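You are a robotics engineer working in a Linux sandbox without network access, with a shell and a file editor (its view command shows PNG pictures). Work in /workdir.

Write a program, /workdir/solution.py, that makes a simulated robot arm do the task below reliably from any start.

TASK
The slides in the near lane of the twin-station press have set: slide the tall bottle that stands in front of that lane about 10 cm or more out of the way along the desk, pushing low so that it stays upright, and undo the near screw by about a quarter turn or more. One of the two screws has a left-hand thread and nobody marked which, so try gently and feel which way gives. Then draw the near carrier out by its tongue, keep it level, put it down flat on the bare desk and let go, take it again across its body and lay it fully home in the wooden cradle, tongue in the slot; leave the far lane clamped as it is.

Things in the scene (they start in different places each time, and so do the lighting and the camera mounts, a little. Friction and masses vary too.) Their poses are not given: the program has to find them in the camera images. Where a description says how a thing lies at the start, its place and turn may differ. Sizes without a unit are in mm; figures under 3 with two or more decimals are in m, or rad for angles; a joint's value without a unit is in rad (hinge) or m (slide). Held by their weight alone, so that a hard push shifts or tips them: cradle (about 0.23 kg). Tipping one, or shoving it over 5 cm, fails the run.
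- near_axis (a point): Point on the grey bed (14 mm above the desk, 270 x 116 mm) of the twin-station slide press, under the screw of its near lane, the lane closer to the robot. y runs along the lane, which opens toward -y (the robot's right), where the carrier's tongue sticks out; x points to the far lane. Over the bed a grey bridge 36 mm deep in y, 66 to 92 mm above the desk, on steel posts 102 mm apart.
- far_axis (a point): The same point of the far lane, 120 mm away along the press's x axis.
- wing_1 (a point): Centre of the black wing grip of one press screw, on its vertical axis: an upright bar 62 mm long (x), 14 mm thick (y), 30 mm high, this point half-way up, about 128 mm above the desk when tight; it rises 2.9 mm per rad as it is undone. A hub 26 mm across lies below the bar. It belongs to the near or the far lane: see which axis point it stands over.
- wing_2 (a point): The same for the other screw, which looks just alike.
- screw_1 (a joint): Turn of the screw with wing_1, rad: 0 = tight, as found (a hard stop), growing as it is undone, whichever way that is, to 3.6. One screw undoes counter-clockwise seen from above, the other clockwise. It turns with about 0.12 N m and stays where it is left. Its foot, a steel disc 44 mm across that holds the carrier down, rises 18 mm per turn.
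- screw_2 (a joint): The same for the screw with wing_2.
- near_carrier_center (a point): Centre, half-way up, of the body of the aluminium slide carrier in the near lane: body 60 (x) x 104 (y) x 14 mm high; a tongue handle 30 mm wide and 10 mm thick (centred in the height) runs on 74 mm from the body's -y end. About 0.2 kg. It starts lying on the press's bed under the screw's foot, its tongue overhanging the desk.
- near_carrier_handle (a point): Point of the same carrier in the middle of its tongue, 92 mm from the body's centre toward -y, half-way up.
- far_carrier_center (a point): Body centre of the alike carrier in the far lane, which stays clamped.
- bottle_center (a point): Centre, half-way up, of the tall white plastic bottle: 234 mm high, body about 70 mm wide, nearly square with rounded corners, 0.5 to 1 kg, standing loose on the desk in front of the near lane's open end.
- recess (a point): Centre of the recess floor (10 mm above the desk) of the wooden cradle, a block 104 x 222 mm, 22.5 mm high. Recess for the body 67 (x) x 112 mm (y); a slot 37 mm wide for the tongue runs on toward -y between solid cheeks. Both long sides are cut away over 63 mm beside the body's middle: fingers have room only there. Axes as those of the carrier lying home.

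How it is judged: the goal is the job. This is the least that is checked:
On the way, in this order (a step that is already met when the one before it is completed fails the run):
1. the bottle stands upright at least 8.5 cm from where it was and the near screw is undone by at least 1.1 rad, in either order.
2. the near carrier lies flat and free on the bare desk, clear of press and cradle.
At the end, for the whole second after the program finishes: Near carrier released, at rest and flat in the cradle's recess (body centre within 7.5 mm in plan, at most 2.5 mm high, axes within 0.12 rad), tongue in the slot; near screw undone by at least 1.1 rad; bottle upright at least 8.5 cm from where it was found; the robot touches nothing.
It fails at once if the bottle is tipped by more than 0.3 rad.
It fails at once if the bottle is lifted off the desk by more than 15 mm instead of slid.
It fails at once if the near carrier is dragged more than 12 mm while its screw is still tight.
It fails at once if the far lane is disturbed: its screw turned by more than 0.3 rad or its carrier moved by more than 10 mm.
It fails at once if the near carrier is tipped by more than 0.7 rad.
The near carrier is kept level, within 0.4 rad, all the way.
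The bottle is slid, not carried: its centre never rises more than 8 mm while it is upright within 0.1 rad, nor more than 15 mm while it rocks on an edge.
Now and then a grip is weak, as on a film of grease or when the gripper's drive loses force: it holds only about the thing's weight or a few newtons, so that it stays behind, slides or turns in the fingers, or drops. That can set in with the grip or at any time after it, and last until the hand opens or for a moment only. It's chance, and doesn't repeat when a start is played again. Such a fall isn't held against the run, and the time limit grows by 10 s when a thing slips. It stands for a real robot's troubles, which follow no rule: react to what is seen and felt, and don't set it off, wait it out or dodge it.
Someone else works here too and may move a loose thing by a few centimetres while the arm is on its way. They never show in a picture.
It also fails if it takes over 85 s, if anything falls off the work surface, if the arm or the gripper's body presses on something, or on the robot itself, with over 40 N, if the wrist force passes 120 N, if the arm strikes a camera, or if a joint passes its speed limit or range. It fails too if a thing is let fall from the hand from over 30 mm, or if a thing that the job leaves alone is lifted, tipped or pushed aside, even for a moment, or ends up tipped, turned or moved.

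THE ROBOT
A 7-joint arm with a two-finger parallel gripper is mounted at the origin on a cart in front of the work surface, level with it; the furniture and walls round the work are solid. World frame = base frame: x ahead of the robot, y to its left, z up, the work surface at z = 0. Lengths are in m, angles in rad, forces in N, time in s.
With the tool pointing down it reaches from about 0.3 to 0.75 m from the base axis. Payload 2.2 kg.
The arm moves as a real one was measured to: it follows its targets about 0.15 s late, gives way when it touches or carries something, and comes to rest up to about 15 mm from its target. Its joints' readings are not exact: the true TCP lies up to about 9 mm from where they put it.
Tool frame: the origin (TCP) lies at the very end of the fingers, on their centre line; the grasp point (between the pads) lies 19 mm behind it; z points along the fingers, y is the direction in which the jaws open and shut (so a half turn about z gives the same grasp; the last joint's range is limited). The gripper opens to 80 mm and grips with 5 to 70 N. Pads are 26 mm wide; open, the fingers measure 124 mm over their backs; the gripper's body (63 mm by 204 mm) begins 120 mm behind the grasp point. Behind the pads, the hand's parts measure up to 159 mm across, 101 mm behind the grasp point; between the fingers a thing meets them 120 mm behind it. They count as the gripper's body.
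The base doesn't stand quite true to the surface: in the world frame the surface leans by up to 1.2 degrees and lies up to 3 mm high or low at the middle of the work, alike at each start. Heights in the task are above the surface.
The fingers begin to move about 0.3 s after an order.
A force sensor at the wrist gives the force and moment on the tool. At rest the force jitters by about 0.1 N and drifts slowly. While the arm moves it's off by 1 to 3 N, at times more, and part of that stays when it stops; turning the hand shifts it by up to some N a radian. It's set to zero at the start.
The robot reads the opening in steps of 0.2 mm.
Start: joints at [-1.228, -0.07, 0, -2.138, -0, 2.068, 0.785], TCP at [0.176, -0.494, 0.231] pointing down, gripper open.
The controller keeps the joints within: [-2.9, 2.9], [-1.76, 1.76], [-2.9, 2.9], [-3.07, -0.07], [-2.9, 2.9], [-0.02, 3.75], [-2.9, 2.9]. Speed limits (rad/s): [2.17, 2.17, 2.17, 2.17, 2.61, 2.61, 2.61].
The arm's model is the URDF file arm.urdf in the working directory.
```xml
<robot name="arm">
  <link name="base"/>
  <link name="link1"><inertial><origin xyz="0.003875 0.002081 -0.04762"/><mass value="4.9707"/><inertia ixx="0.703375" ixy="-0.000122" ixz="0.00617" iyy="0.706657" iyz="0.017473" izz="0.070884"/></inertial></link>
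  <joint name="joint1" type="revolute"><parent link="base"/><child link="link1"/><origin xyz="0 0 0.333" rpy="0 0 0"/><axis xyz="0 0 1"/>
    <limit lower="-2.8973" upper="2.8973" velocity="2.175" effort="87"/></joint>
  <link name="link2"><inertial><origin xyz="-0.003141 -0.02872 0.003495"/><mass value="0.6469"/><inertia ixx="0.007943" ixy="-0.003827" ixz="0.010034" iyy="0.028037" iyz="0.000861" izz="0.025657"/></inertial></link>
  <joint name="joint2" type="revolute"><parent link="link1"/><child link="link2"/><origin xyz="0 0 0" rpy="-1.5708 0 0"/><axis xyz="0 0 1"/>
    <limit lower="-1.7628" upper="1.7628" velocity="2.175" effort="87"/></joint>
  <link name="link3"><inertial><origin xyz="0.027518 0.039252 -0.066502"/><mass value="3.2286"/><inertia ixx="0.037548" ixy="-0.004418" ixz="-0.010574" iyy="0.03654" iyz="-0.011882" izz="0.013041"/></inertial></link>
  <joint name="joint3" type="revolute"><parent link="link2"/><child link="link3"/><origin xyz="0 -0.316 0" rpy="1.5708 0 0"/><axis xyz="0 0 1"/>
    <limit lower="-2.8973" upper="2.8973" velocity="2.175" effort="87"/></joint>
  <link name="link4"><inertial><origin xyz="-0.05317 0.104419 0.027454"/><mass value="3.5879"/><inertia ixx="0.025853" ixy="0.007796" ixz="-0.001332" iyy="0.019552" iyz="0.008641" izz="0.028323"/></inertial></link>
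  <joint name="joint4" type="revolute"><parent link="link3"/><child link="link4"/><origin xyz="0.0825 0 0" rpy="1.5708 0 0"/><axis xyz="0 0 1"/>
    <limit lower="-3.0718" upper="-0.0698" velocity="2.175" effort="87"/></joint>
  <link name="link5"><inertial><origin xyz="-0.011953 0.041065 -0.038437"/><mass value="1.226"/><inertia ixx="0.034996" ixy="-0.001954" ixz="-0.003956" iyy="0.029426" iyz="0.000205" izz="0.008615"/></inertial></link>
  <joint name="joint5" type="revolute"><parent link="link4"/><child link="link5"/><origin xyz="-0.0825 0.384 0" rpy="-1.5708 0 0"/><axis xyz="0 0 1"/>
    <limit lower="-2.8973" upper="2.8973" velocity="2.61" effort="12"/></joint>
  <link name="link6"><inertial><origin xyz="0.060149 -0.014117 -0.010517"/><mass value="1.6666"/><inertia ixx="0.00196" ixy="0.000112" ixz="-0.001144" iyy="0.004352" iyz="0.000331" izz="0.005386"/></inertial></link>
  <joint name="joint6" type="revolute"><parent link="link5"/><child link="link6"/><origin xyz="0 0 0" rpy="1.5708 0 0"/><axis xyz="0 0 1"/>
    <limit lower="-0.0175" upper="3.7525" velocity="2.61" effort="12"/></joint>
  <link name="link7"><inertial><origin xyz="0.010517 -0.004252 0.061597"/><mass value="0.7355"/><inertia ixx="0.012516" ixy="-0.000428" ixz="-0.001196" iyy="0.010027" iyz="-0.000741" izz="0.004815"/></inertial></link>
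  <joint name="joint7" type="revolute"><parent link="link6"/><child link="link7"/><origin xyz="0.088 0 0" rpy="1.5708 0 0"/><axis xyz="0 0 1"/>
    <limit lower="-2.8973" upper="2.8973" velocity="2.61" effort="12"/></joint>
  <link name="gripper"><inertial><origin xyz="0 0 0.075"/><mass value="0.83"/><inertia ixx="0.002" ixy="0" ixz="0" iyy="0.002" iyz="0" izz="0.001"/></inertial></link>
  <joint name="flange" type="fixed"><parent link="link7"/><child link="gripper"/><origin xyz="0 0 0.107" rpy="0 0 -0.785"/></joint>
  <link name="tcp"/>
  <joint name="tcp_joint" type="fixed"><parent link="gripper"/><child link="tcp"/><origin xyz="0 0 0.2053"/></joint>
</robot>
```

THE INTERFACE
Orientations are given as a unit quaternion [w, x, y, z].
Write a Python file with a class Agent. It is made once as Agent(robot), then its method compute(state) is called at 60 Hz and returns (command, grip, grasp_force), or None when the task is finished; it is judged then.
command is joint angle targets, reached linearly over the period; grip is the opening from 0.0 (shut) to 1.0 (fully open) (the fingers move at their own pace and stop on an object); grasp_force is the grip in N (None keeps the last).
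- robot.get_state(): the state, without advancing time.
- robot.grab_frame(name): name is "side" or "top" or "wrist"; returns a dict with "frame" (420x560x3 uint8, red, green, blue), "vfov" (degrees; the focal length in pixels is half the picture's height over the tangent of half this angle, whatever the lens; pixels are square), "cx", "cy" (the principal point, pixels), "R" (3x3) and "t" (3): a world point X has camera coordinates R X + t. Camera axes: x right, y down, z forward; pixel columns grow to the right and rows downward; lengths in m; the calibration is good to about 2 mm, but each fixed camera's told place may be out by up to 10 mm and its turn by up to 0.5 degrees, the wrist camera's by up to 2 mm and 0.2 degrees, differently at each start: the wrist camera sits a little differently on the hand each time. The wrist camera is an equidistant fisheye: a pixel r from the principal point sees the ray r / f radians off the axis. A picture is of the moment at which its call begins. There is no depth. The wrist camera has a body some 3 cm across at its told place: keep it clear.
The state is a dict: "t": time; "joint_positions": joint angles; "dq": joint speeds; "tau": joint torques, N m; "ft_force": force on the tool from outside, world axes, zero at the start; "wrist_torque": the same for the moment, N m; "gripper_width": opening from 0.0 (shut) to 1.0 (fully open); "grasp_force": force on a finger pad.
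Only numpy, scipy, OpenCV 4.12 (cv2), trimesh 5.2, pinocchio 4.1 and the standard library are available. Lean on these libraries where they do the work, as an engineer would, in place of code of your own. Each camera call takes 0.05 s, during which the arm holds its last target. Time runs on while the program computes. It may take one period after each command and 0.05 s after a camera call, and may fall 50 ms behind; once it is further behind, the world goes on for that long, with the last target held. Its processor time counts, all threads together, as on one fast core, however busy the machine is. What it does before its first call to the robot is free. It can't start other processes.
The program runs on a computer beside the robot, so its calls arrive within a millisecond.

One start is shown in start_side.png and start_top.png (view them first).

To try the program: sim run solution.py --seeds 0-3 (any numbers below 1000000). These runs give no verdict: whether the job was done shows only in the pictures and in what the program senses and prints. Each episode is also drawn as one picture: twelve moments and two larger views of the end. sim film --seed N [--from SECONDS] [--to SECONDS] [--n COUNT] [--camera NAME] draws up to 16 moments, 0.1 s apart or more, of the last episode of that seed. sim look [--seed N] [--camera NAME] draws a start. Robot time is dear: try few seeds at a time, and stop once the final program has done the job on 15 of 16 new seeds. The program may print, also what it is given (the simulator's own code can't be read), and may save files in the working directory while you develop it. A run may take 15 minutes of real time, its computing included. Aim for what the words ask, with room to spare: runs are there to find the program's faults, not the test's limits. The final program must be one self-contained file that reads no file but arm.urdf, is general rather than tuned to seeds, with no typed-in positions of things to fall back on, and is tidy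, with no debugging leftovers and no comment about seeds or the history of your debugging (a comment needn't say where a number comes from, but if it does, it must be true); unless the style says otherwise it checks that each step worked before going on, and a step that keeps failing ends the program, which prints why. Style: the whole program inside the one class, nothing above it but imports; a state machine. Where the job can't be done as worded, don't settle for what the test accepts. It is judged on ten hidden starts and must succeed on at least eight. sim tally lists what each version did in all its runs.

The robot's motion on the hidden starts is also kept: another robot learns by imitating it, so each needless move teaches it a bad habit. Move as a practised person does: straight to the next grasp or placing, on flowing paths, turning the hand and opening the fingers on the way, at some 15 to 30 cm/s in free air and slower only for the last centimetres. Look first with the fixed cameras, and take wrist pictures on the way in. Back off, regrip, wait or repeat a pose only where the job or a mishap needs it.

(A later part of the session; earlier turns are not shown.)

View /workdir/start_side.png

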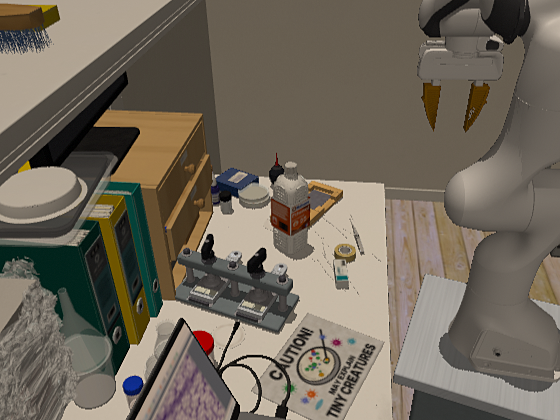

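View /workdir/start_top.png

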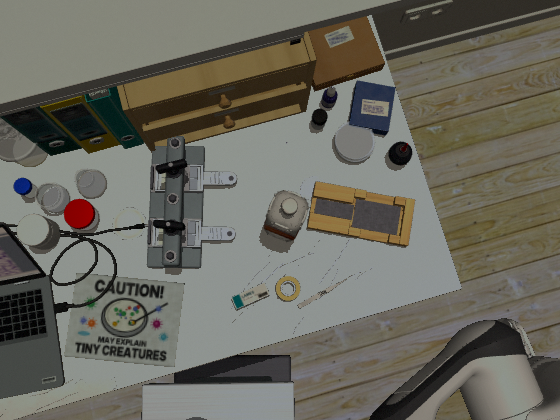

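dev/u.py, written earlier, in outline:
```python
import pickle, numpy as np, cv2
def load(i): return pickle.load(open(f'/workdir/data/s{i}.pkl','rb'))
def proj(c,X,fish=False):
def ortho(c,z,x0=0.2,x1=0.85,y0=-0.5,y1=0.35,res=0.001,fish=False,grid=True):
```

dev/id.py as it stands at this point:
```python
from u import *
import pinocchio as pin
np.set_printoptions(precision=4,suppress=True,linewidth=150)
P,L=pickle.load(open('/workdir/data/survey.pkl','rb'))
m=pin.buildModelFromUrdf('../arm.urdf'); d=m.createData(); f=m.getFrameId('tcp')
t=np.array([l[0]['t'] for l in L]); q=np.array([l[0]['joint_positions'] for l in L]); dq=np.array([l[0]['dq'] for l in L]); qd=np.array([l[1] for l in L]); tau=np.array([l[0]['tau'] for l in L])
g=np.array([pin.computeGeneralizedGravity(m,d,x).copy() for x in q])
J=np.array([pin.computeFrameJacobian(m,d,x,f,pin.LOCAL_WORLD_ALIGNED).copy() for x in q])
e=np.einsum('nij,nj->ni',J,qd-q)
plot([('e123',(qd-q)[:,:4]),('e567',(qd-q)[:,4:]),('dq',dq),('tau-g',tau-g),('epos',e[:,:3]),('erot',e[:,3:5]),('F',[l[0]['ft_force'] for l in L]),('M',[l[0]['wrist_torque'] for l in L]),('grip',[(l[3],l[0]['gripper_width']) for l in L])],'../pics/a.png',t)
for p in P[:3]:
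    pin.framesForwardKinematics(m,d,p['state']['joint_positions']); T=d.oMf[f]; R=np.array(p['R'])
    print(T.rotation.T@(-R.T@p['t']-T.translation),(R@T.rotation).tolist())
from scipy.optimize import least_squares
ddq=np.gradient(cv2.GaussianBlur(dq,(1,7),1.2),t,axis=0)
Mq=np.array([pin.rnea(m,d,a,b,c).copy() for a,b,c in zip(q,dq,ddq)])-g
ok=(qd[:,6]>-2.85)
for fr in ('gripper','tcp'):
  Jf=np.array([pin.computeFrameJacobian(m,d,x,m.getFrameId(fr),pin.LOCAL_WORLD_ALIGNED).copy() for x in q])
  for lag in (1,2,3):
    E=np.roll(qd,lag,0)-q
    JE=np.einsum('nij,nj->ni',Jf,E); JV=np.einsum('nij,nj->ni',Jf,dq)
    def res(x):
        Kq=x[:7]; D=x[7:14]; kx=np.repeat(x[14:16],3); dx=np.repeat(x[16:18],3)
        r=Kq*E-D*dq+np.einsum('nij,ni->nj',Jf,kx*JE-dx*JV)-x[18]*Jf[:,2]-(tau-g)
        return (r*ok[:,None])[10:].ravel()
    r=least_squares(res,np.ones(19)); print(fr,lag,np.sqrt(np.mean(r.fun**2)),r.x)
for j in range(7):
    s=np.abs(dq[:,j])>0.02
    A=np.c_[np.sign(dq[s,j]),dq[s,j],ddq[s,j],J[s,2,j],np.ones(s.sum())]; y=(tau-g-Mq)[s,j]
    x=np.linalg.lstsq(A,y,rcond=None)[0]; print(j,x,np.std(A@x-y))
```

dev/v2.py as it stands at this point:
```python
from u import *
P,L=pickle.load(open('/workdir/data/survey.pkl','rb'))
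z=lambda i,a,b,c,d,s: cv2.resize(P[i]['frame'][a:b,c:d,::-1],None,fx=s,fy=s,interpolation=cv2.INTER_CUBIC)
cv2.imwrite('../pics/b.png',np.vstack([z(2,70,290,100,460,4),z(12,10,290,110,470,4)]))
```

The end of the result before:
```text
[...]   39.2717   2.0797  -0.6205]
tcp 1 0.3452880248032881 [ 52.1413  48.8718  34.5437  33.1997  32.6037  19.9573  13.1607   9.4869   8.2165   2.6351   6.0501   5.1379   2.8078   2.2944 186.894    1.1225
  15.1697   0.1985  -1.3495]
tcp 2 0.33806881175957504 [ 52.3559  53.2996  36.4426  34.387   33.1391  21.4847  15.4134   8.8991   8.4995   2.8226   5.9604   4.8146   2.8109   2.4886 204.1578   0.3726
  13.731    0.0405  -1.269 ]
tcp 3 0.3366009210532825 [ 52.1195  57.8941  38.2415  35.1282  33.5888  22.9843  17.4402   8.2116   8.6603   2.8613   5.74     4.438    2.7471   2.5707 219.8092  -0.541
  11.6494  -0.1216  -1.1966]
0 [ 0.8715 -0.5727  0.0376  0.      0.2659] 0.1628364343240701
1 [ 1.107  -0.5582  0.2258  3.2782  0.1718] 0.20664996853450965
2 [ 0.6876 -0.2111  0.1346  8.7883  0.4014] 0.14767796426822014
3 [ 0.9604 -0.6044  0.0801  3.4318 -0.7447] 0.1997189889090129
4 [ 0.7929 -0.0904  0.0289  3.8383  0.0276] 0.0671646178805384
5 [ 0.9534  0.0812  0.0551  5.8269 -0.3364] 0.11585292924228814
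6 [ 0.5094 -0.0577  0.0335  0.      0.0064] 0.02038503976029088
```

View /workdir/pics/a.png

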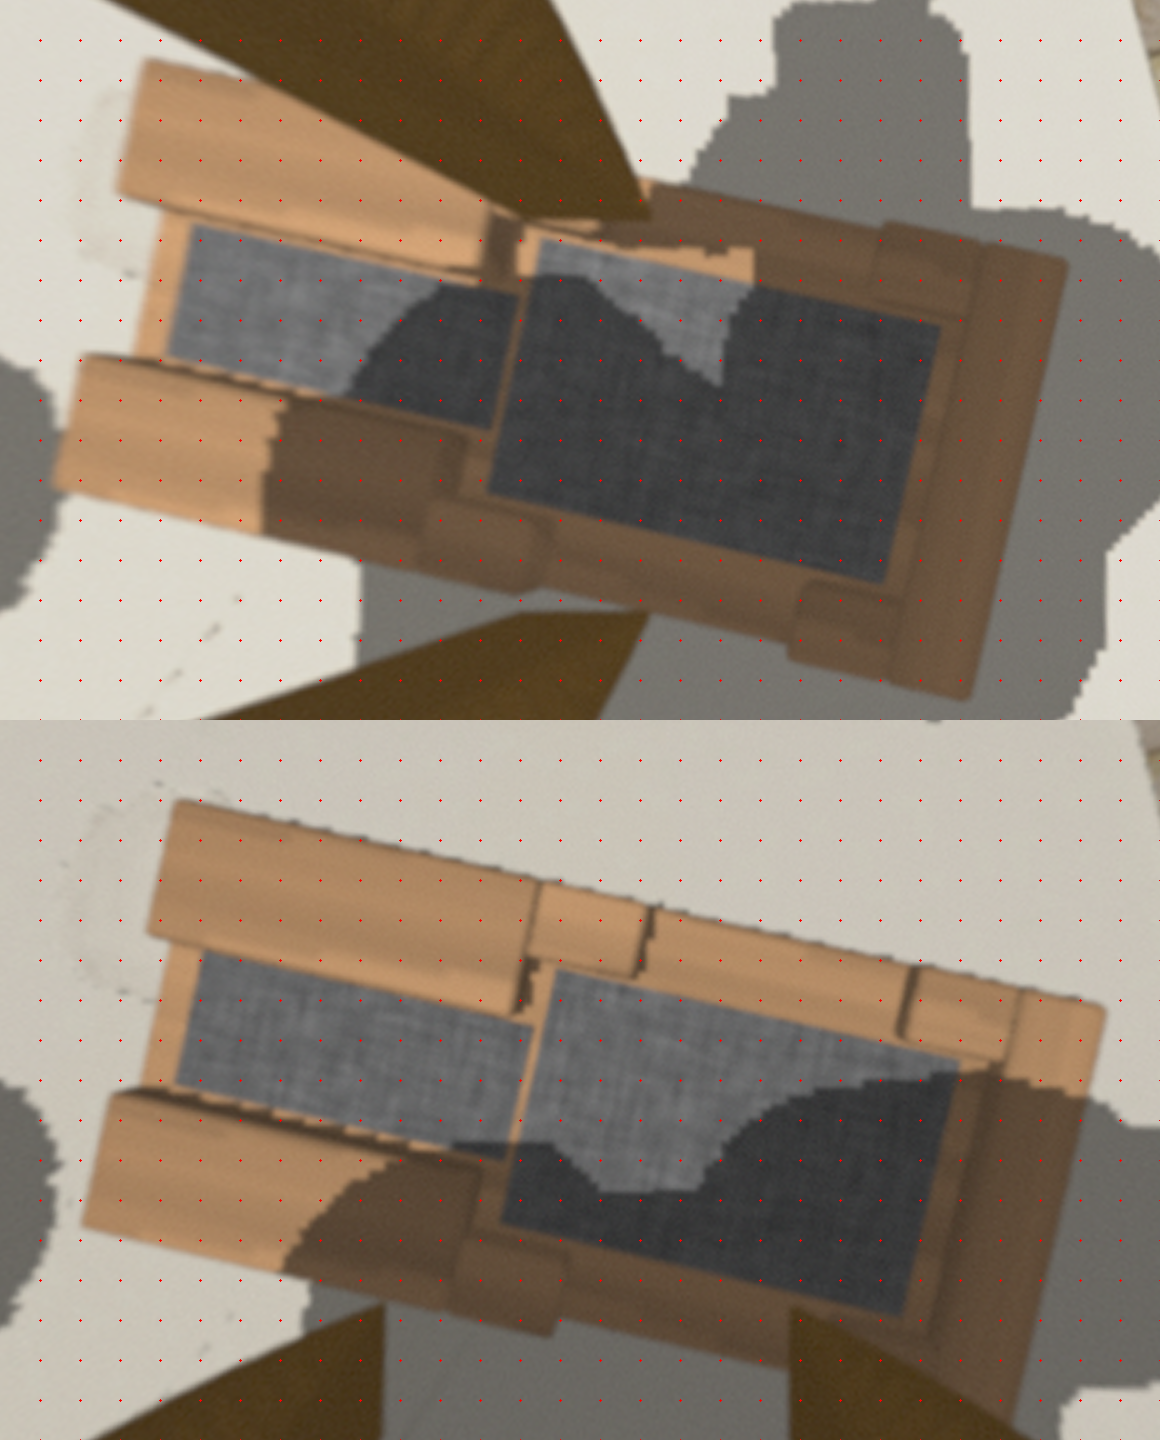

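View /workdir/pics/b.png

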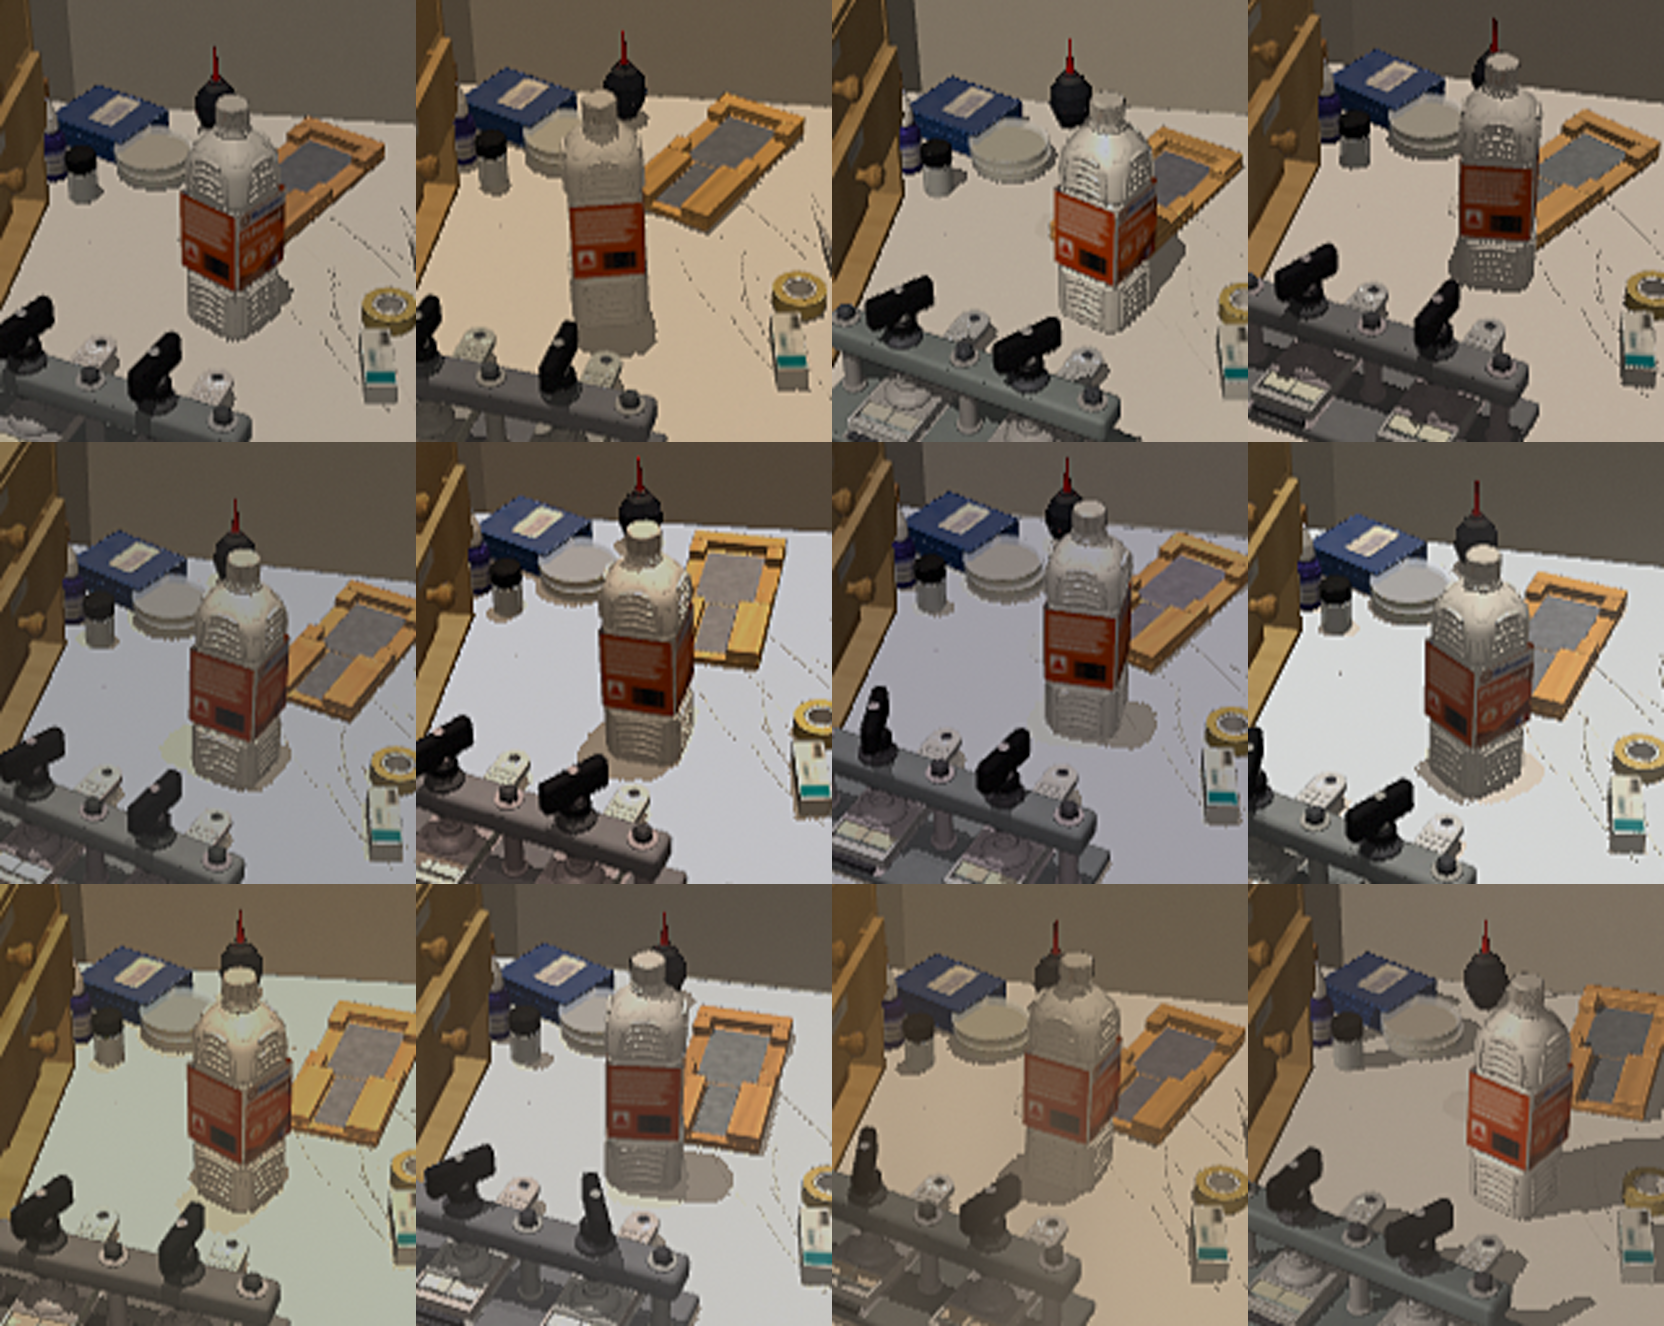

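```bash
cd /workdir/dev; sed -i '/^for fr in/,$d' id.py; cat >> id.py <<'E'
from scipy.signal import lfilter
Jf=np.array([pin.computeFrameJacobian(m,d,x,m.getFrameId('gripper'),pin.LOCAL_WORLD_ALIGNED).copy() for x in q])
JV=np.einsum('nij,nj->ni',Jf,dq)
def res(x):
    n=np.arange(len(q)); a=x[20]
    qf=np.array([np.interp(n-x[19],n,qd[:,j]) for j in range(7)]).T; qf=lfilter([1-a],[1,-a],qf-qf[0],axis=0)+qf[0]
    E=qf-q; JE=np.einsum('nij,nj->ni',Jf,E)
    Kq=x[:7]; D=x[7:14]; kx=np.repeat(x[14:16],3); dx=np.repeat(x[16:18],3)
    r=Kq*E-D*dq+np.einsum('nij,ni->nj',Jf,kx*JE-dx*JV)-x[18]*Jf[:,2]-(tau-g)
    return (r*ok[:,None])[10:].ravel()
r=least_squares(res,np.r_[40,30,50,25,35,25,10,4,6,5,5,3,2,1,750,15,37,2,0,3.3,0.5]); print(np.sqrt(np.mean(r.fun**2)),r.x, r.fun.reshape(-1,7).std(0))
fr=tau-g-Mq
plot([('fric%d'%j,np.c_[fr[:,j],np.tanh(dq[:,j]/0.02)]) for j in range(7)],'../pics/a.png',t)
E
python id.py | tail -3
cat > v4.py <<'E'
from u import *
from scipy.optimize import least_squares
P,L=pickle.load(open('/workdir/data/survey.pkl','rb'))
def blob(i,u,v,dark,r=9):
    g=P[i]['frame'].mean(2); w=g[v-r:v+r+1,u-r:u+r+1]; c=w[r-1:r+2,r-1:r+2].mean()
    m=(w<c*1.35) if dark else (w>c*0.6)
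    n,l,s,ce=cv2.connectedComponentsWithStats(m.astype(np.uint8)); return ce[l[r,r]]+[u-r,v-r]
def tri(name,obs):
    r=least_squares(lambda X:np.concatenate([proj(P[i],X,True)-uv for i,uv in obs]),[.45,.1,.05]); print(name,r.x.round(4),r.fun.round(1))
tri('dot',[(i,blob(i,u,v,0,r)) for i,u,v,r in [(9,296,212,9),(10,282,262,10),(11,268,108,10),(12,255,74,18),(13,293,166,8),(14,277,280,8)]])
tri('dot2',[(i,blob(i,u,v,0,r)) for i,u,v,r in [(9,430,216,7),(10,439,259,8),(11,449,117,8),(13,414,173,6)]])
tri('hole',[(i,blob(i,u,v,1)) for i,u,v in [(9,289,279),(10,283,315),(11,278,230),(12,278,268),(13,287,241),(14,283,157),(15,267,188)]])
tri('hole2',[(i,blob(i,u,v,1)) for i,u,v in [(11,389,231),(12,431,267),(13,371,244),(14,193,155),(15,121,189)]])
tri('boltmid',[(9,(355,204)),(10,(356,244)),(11,(351,115)),(12,(400,98.5)),(13,(347,164)),(14,(227,259))])
tri('boltnear',[(9,(235,201)),(10,(215,238)),(11,(201,116)),(12,(147,102)),(13,(237,160)),(14,(329,262))])
z=lambda i,a,b,c,d,s: cv2.resize(P[i]['frame'][a:b,c:d,::-1],None,fx=s,fy=s,interpolation=cv2.INTER_CUBIC)
cv2.imwrite('../pics/b.png',np.vstack([z(10,140,330,190,490,5),z(4,0,330,60,360,5)[:1100]]))
E
python v4.py
```

View /workdir/pics/a.png

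View /workdir/pics/b.png

```text
[ 0.0787  0.009  -0.1853] [[-0.0002920583242023208, 0.9999999544013163, 7.680693572558127e-05], [-0.964029797934841, -0.00026113811215521394, -0.2657940565562004], [-0.2657940243791219, -0.0001516715414683106, 0.9640298302439085]]
0.20567784092386618 [ 47.8099  33.9444  39.3289  29.763   35.2538  24.6427  10.0961   5.215    6.8989   3.442    5.8564   3.145    1.7759   0.9676 669.4386  13.9709
  31.4224   1.8579  -0.0976   3.8885   0.5858] [0.178  0.1344 0.1669 0.072  0.0255 0.041  0.0289]
dot [0.4591 0.1267 0.1441] [-1.  -0.  -1.2  1.7 -0.5 -1.6  1.1  0.1 -1.1 -1.3 -1.2 -1.4]
dot2 [0.5854 0.1227 0.1314] [-2.4 -2.4  4.1  2.  -1.3  1.7 -0.8 -1.9]
hole [0.4585 0.0134 0.0307] [-0.2 -0.3 -0.5  1.2 -0.1 -1.5  0.6  0.8 -0.3 -1.2  1.2  0.9 -0.8 -0.9]
hole2 [0.5737 0.011  0.0314] [-0.2 -1.4  1.1  1.2 -0.9 -1.7  1.7  0.8 -0.8 -1.3]
boltmid [0.5195 0.1246 0.0961] [-0.8 -0.3 -0.9 -0.1  0.  -1.4  1.8  1.  -1.  -1.   1.3 -0.8]
boltnear [0.4025 0.1263 0.0968] [-0.5 -0.4 -0.3  1.4 -0.9 -1.   1.2  0.6 -0.1 -0.8  0.1  0.5]
```

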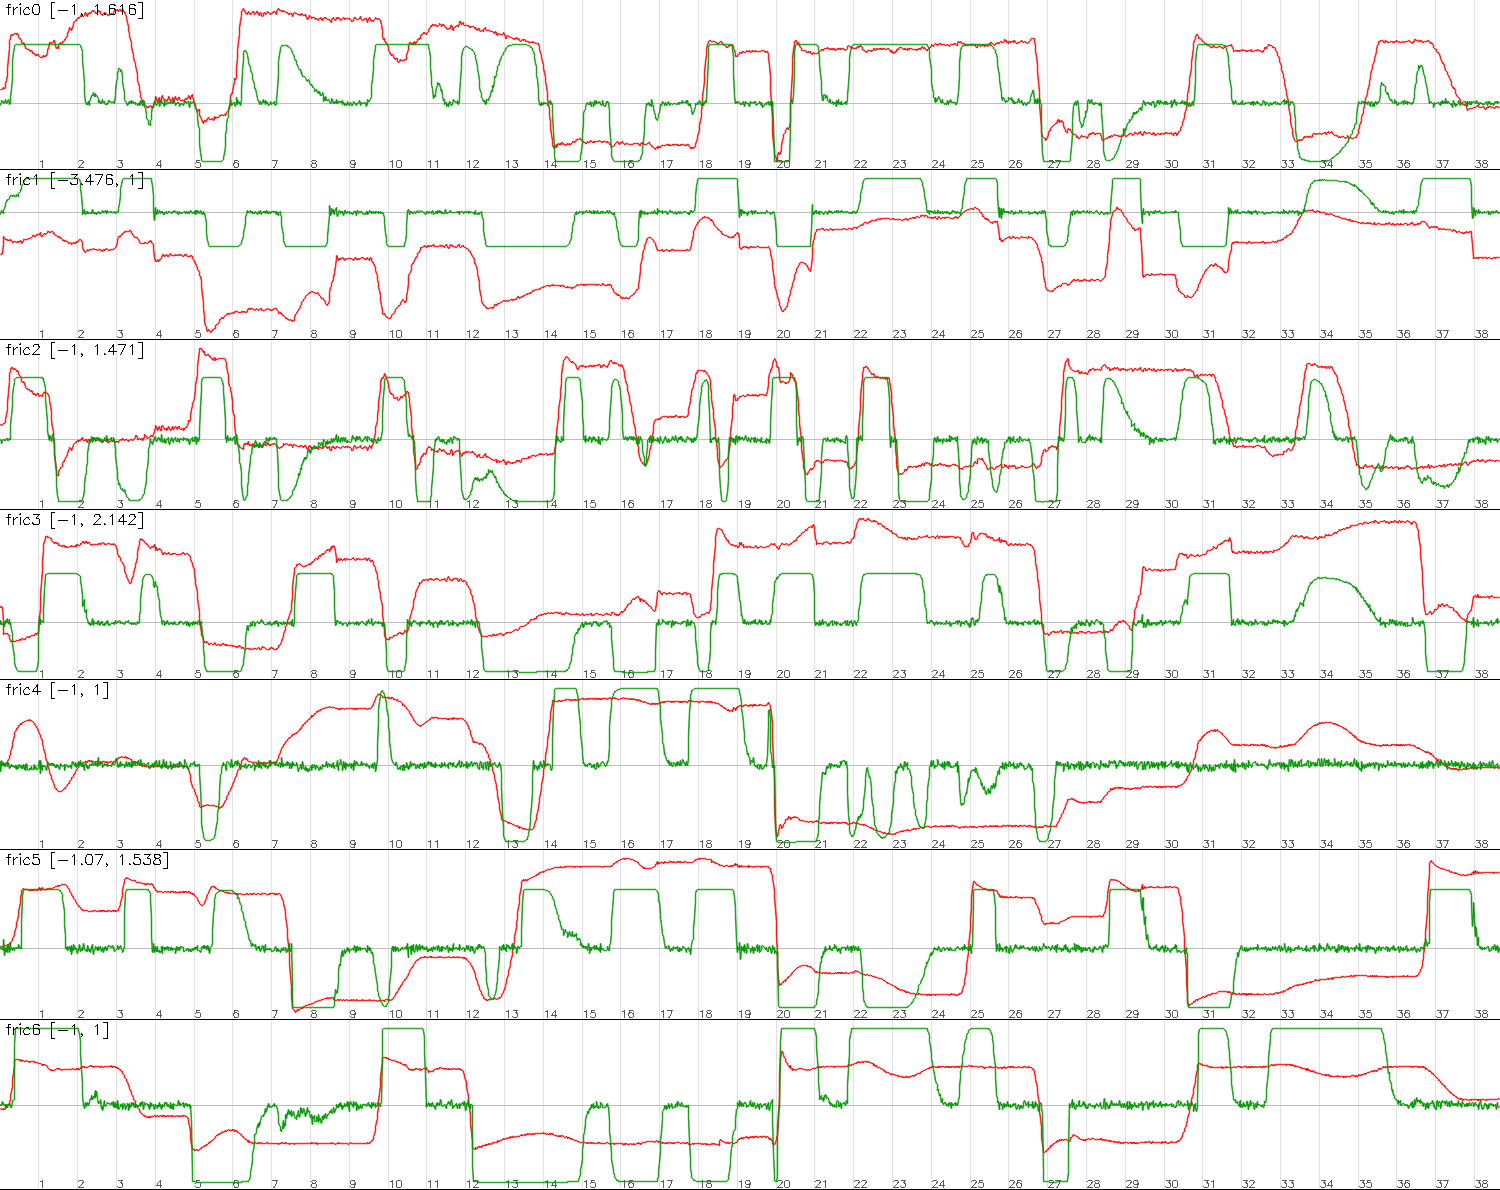

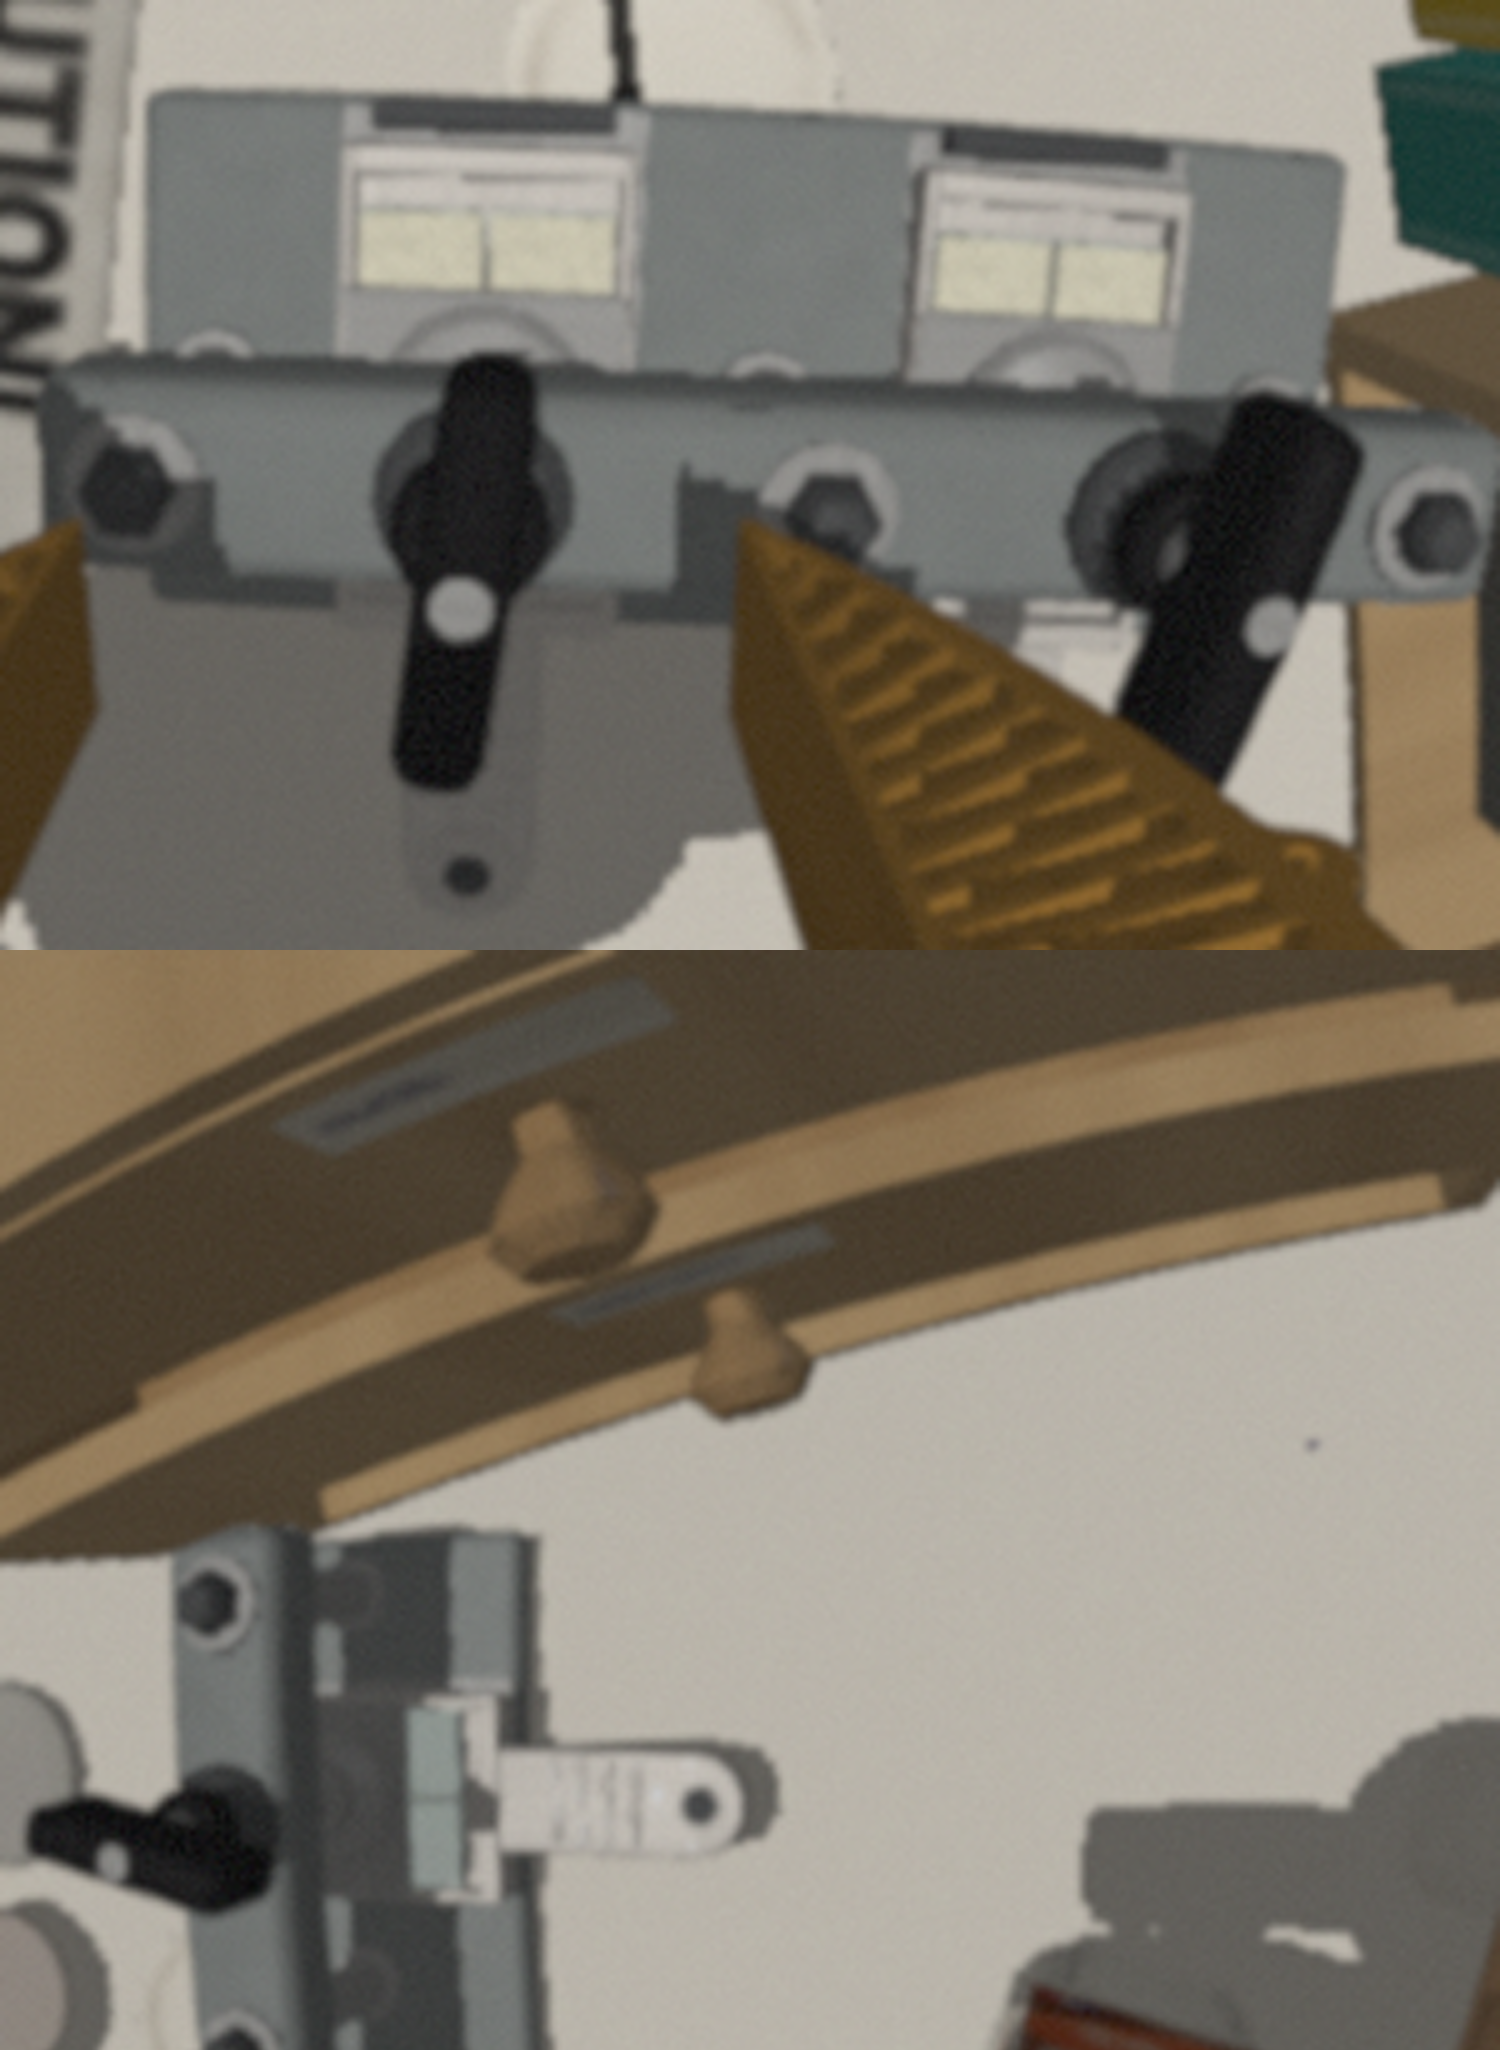

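```bash
cd /workdir/dev; cat > arm.py <<'E'
import numpy as np, pinocchio as pin
from u import *
from collections import deque
np.set_printoptions(precision=2,suppress=True,linewidth=150)
m=pin.buildModelFromUrdf('/workdir/arm.urdf'); d=m.createData(); G=m.getFrameId('gripper'); TCP=m.getFrameId('tcp')
Kq=np.array([40,30,50,25,35,25,10.]); Dq=np.array([4,6,5,5,3,2,1.]); Kx=np.repeat([750,15.],3); Dx=np.repeat([37,2.],3)
jac=lambda q,f: pin.computeFrameJacobian(m,d,q,f,pin.LOCAL_WORLD_ALIGNED).copy()
class Arm:
    def __init__(s,q,k=1): s.q=q.copy(); s.v=0*q; s.buf=deque([q.copy()]*4); s.qf=q.copy(); s.F=k*np.array([.8,1,.7,.9,.8,.9,.5]); s.f=np.zeros(7)
    def step(s,c):
        s.buf.append(c.copy()); c=s.buf.popleft(); h=1/240
        J=jac(s.q,G); K=np.diag(Kq)+J.T*Kx@J; D=np.diag(Dq)+J.T*Dx@J
        M=pin.crba(m,d,s.q); M=np.triu(M)+np.triu(M,1).T+0.06*np.eye(7); A=np.linalg.inv(M+h*D)
        for _ in range(4):
            s.qf+=(c-s.qf)*0.12
            v=A@(M@s.v+h*(K@(s.qf-s.q)-3*J[2]-np.array([.25,0,.35,-.4,0,0,0])+s.f))
            for it in range(4):
                for j in range(7):
                    fn=min(max(s.f[j]-v[j]/(h*A[j,j]),-s.F[j]),s.F[j]); v=v+A[:,j]*h*(fn-s.f[j]); s.f[j]=fn
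            s.v=v; s.q=s.q+h*v
if __name__=='__main__':
  P,L=pickle.load(open('/workdir/data/survey.pkl','rb')); qd=np.array([l[1] for l in L]); pp=np.array([l[2] for l in L])
  mv=np.r_[False,np.abs(np.diff(pp,axis=0)).max(1)>0]; ends=np.where(mv[:-1]&~mv[1:])[0]
  def trial(ff,kp,ki,kc,sig=0.002,k=1,lag=5,dyn=1):
    a=Arm(qd[0],k); s=np.zeros(7); I=np.zeros(7); E=[]; Fc=np.array([.8,1,.7,.9,.8,.9,.5]); V=[]
    ref=qd.copy()
    for i in range(1,len(qd)): ref[i]=ref[i-1]+(qd[i]-ref[i-1])*0.3
    for i in range(2,len(qd)):
        r=ref[i]; v=(r-ref[i-1])*60; acc=(r-2*ref[i-1]+ref[i-2])*3600; e=ref[max(i-lag,0)]-a.q
        J=jac(r,G); K=np.diag(Kq)+J.T*Kx@J; D=np.diag(Dq)+J.T*Dx@J
        s=np.clip(s+v/60/sig+kc*e/60,-1,1); I=np.clip(I+ki*(K@e)/60,-2,2)
        tq=ff*Fc*s+3*J[2]+D@v+dyn*(pin.rnea(m,d,r,v,acc).copy()-pin.computeGeneralizedGravity(m,d,r))+I
        a.step(r+np.linalg.solve(K,tq)+kp*e); E.append(jac(a.q,TCP)@e*1000); V.append(jac(a.q,TCP)@a.v*1000)
    E=np.array(E); V=np.array(V); print((ff,kp,ki,kc,sig,k,lag,dyn),'rms',np.sqrt((E**2).mean(0)),'end',np.sqrt((E[ends+8]**2).mean(0)),'late',np.sqrt((E[ends+40]**2).mean(0)),'v %.1f'%np.abs(V[ends+40,:3]).mean())
  from multiprocessing import Pool
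  with Pool(4) as p: p.starmap(trial,[(0,0,0,0),(.9,0,0,0),(0,0,3,0),(.9,0,2,0),(.9,0.3,2,0),(.9,0,3,0),(.9,0,2,200),(.9,0,2,500),(.7,0,2,200),(.9,0,2,200,0.0005),(.9,0,2,200,.002,.7),(.9,0,2,200,.002,1.3),(.9,0,2,200,.002,1,6),(.9,0,2,200,.002,1,7),(.9,.3,3,200,.001,1,6),(.9,.6,3,200,.001,1,6)])
E
OMP_NUM_THREADS=1 python arm.py
cat > v5.py <<'E'
from u import *
ims=[load(i)['wrist']['frame'] for i in range(12)]
cv2.imwrite('../pics/a.png',np.vstack([np.hstack([im[200:,:,::-1] for im in ims[i*3:i*3+3]]) for i in range(4)]))
for im in ims:
    L=np.log(im+5.); m=((L[...,0]-L[...,2]>0.6)).astype(np.uint8); m[:225]=0
    n,l=cv2.connectedComponents(m); o=[]
    for p in ((300,170),(300,380)):
        y,x=np.nonzero(l==l[p]); o+=[y.min(),x[y==270].min(),x[y==270].max(),x[y==380].min(),x[y==380].max()]
    print(np.array(o))
E
python v5.py
```

View /workdir/pics/a.png

```text
(0.9, 0, 2, 0, 0.002, 1, 5, 1) rms [ 1.76  1.05  1.83  2.67  5.12 12.45] end [ 1.35  1.04  2.1   1.19  2.6  11.8 ] late [1.21 0.66 1.77 1.55 3.46 8.84] v 0.9
(0.9, 0.3, 2, 0, 0.002, 1, 5, 1) rms [1.22 0.83 1.32 1.97 3.06 9.25] end [0.91 0.82 1.24 1.38 1.92 7.51] late [0.76 0.54 1.19 1.2  1.95 6.51] v 0.3
(0.7, 0, 2, 200, 0.002, 1, 5, 1) rms [ 1.69  1.22  1.71  3.12  4.79 11.02] end [ 1.22  1.28  1.9   1.99  2.74 10.44] late [1.18 0.8  1.5  2.08 3.85 4.85] v 1.5
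(0.9, 0, 2, 200, 0.002, 1, 6, 1) rms [1.01 0.54 0.63 1.65 2.51 4.5 ] end [0.8  0.44 0.45 1.32 1.86 2.83] late [0.64 0.32 0.51 0.9  1.52 2.12] v 0.4
(0.9, 0, 0, 0, 0.002, 1, 5, 1) rms [ 1.37  1.48  1.72  1.47  2.96 13.82] end [0.57 0.79 0.39 1.42 1.95 1.84] late [0.53 0.79 0.4  1.3  1.96 1.64] v 0.0
(0.9, 0, 2, 200, 0.002, 1, 5, 1) rms [ 1.44  1.1   1.69  2.29  3.65 10.57] end [ 1.22  1.13  1.95  1.44  2.69 10.19] late [1.1  0.73 1.56 1.48 2.9  4.84] v 1.7
(0.9, 0, 2, 200, 0.0005, 1, 5, 1) rms [ 1.44  1.07  1.69  2.22  3.88 10.74] end [ 1.23  1.1   1.93  1.35  2.76 10.2 ] late [1.12 0.7  1.62 1.55 3.2  4.98] v 1.2
(0.9, 0, 2, 200, 0.002, 1, 7, 1) rms [0.73 0.74 0.9  1.35 1.62 5.07] end [0.86 0.91 1.37 1.64 1.2  6.21] late [0.32 0.19 0.25 0.85 1.13 2.79] v 0.6
(0, 0, 0, 0, 0.002, 1, 5, 1) rms [ 4.16  3.25  3.09 10.16 17.32 24.76] end [ 3.67  2.59  2.13 10.26 16.41 13.69] late [ 3.72  2.57  2.02 10.31 16.62 13.81] v 0.0
(0.9, 0, 2, 500, 0.002, 1, 5, 1) rms [1.2  1.04 1.58 2.   2.74 9.92] end [ 1.24  1.17  1.94  1.5   2.57 10.18] late [0.87 0.63 0.79 0.87 1.7  2.46] v 2.7
(0.9, 0, 2, 200, 0.002, 1.3, 5, 1) rms [ 1.85  1.28  1.77  3.62  5.17 11.36] end [ 1.33  1.41  1.89  2.66  2.73 10.75] late [1.17 0.81 1.62 2.21 3.22 5.6 ] v 1.6
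(0.9, 0.6, 3, 200, 0.001, 1, 6, 1) rms [0.71 0.41 0.59 1.05 2.04 2.45] end [0.49 0.4  0.36 0.96 1.24 1.01] late [0.39 0.29 0.34 0.57 1.05 0.52] v 0.3
(0, 0, 3, 0, 0.002, 1, 5, 1) rms [ 2.93  1.81  2.04  5.65  9.55 11.79] end [ 1.86  2.07  1.57  4.81  5.17 10.12] late [1.87 1.07 1.3  3.72 5.76 5.68] v 1.4
(0.9, 0, 3, 0, 0.002, 1, 5, 1) rms [ 2.36  1.21  1.78  3.58  7.74 10.86] end [1.15 1.19 2.15 2.25 4.51 8.68] late [1.86 1.06 1.2  3.09 6.27 4.57] v 1.8
(0.9, 0, 2, 200, 0.002, 0.7, 5, 1) rms [ 1.53  1.11  1.61  2.84  3.98 10.32] end [ 1.43  1.08  2.08  2.    4.   10.13] late [1.57 0.78 1.17 2.31 3.36 5.7 ] v 3.4
(0.9, 0.3, 3, 200, 0.001, 1, 6, 1) rms [0.79 0.4  0.61 1.24 2.17 2.91] end [0.53 0.28 0.41 1.17 1.46 1.37] late [0.47 0.23 0.46 0.54 0.95 0.85] v 0.1
[245 151 207  37 162 245 336 390 367 502]
[244 146 204  31 157 245 335 386 362 497]
[245 151 207  39 161 246 337 386 365 500]
[243 146 206  36 159 244 337 392 367 502]
[244 146 185  39 138 244 337 393 370 496]
[241 141 207  39 158 241 337 396 369 499]
[244 148 206  35 160 245 338 392 368 505]
[244 146 205  35 158 245 336 389 365 499]
[244 145 205  35 157 245 336 387 364 499]
[  0   0 559   0 559 259 354 381 372 503]
[225  70 204  38 158 244 334 386 362 495]
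[245 151 208  40 162 246 336 387 365 499]
```

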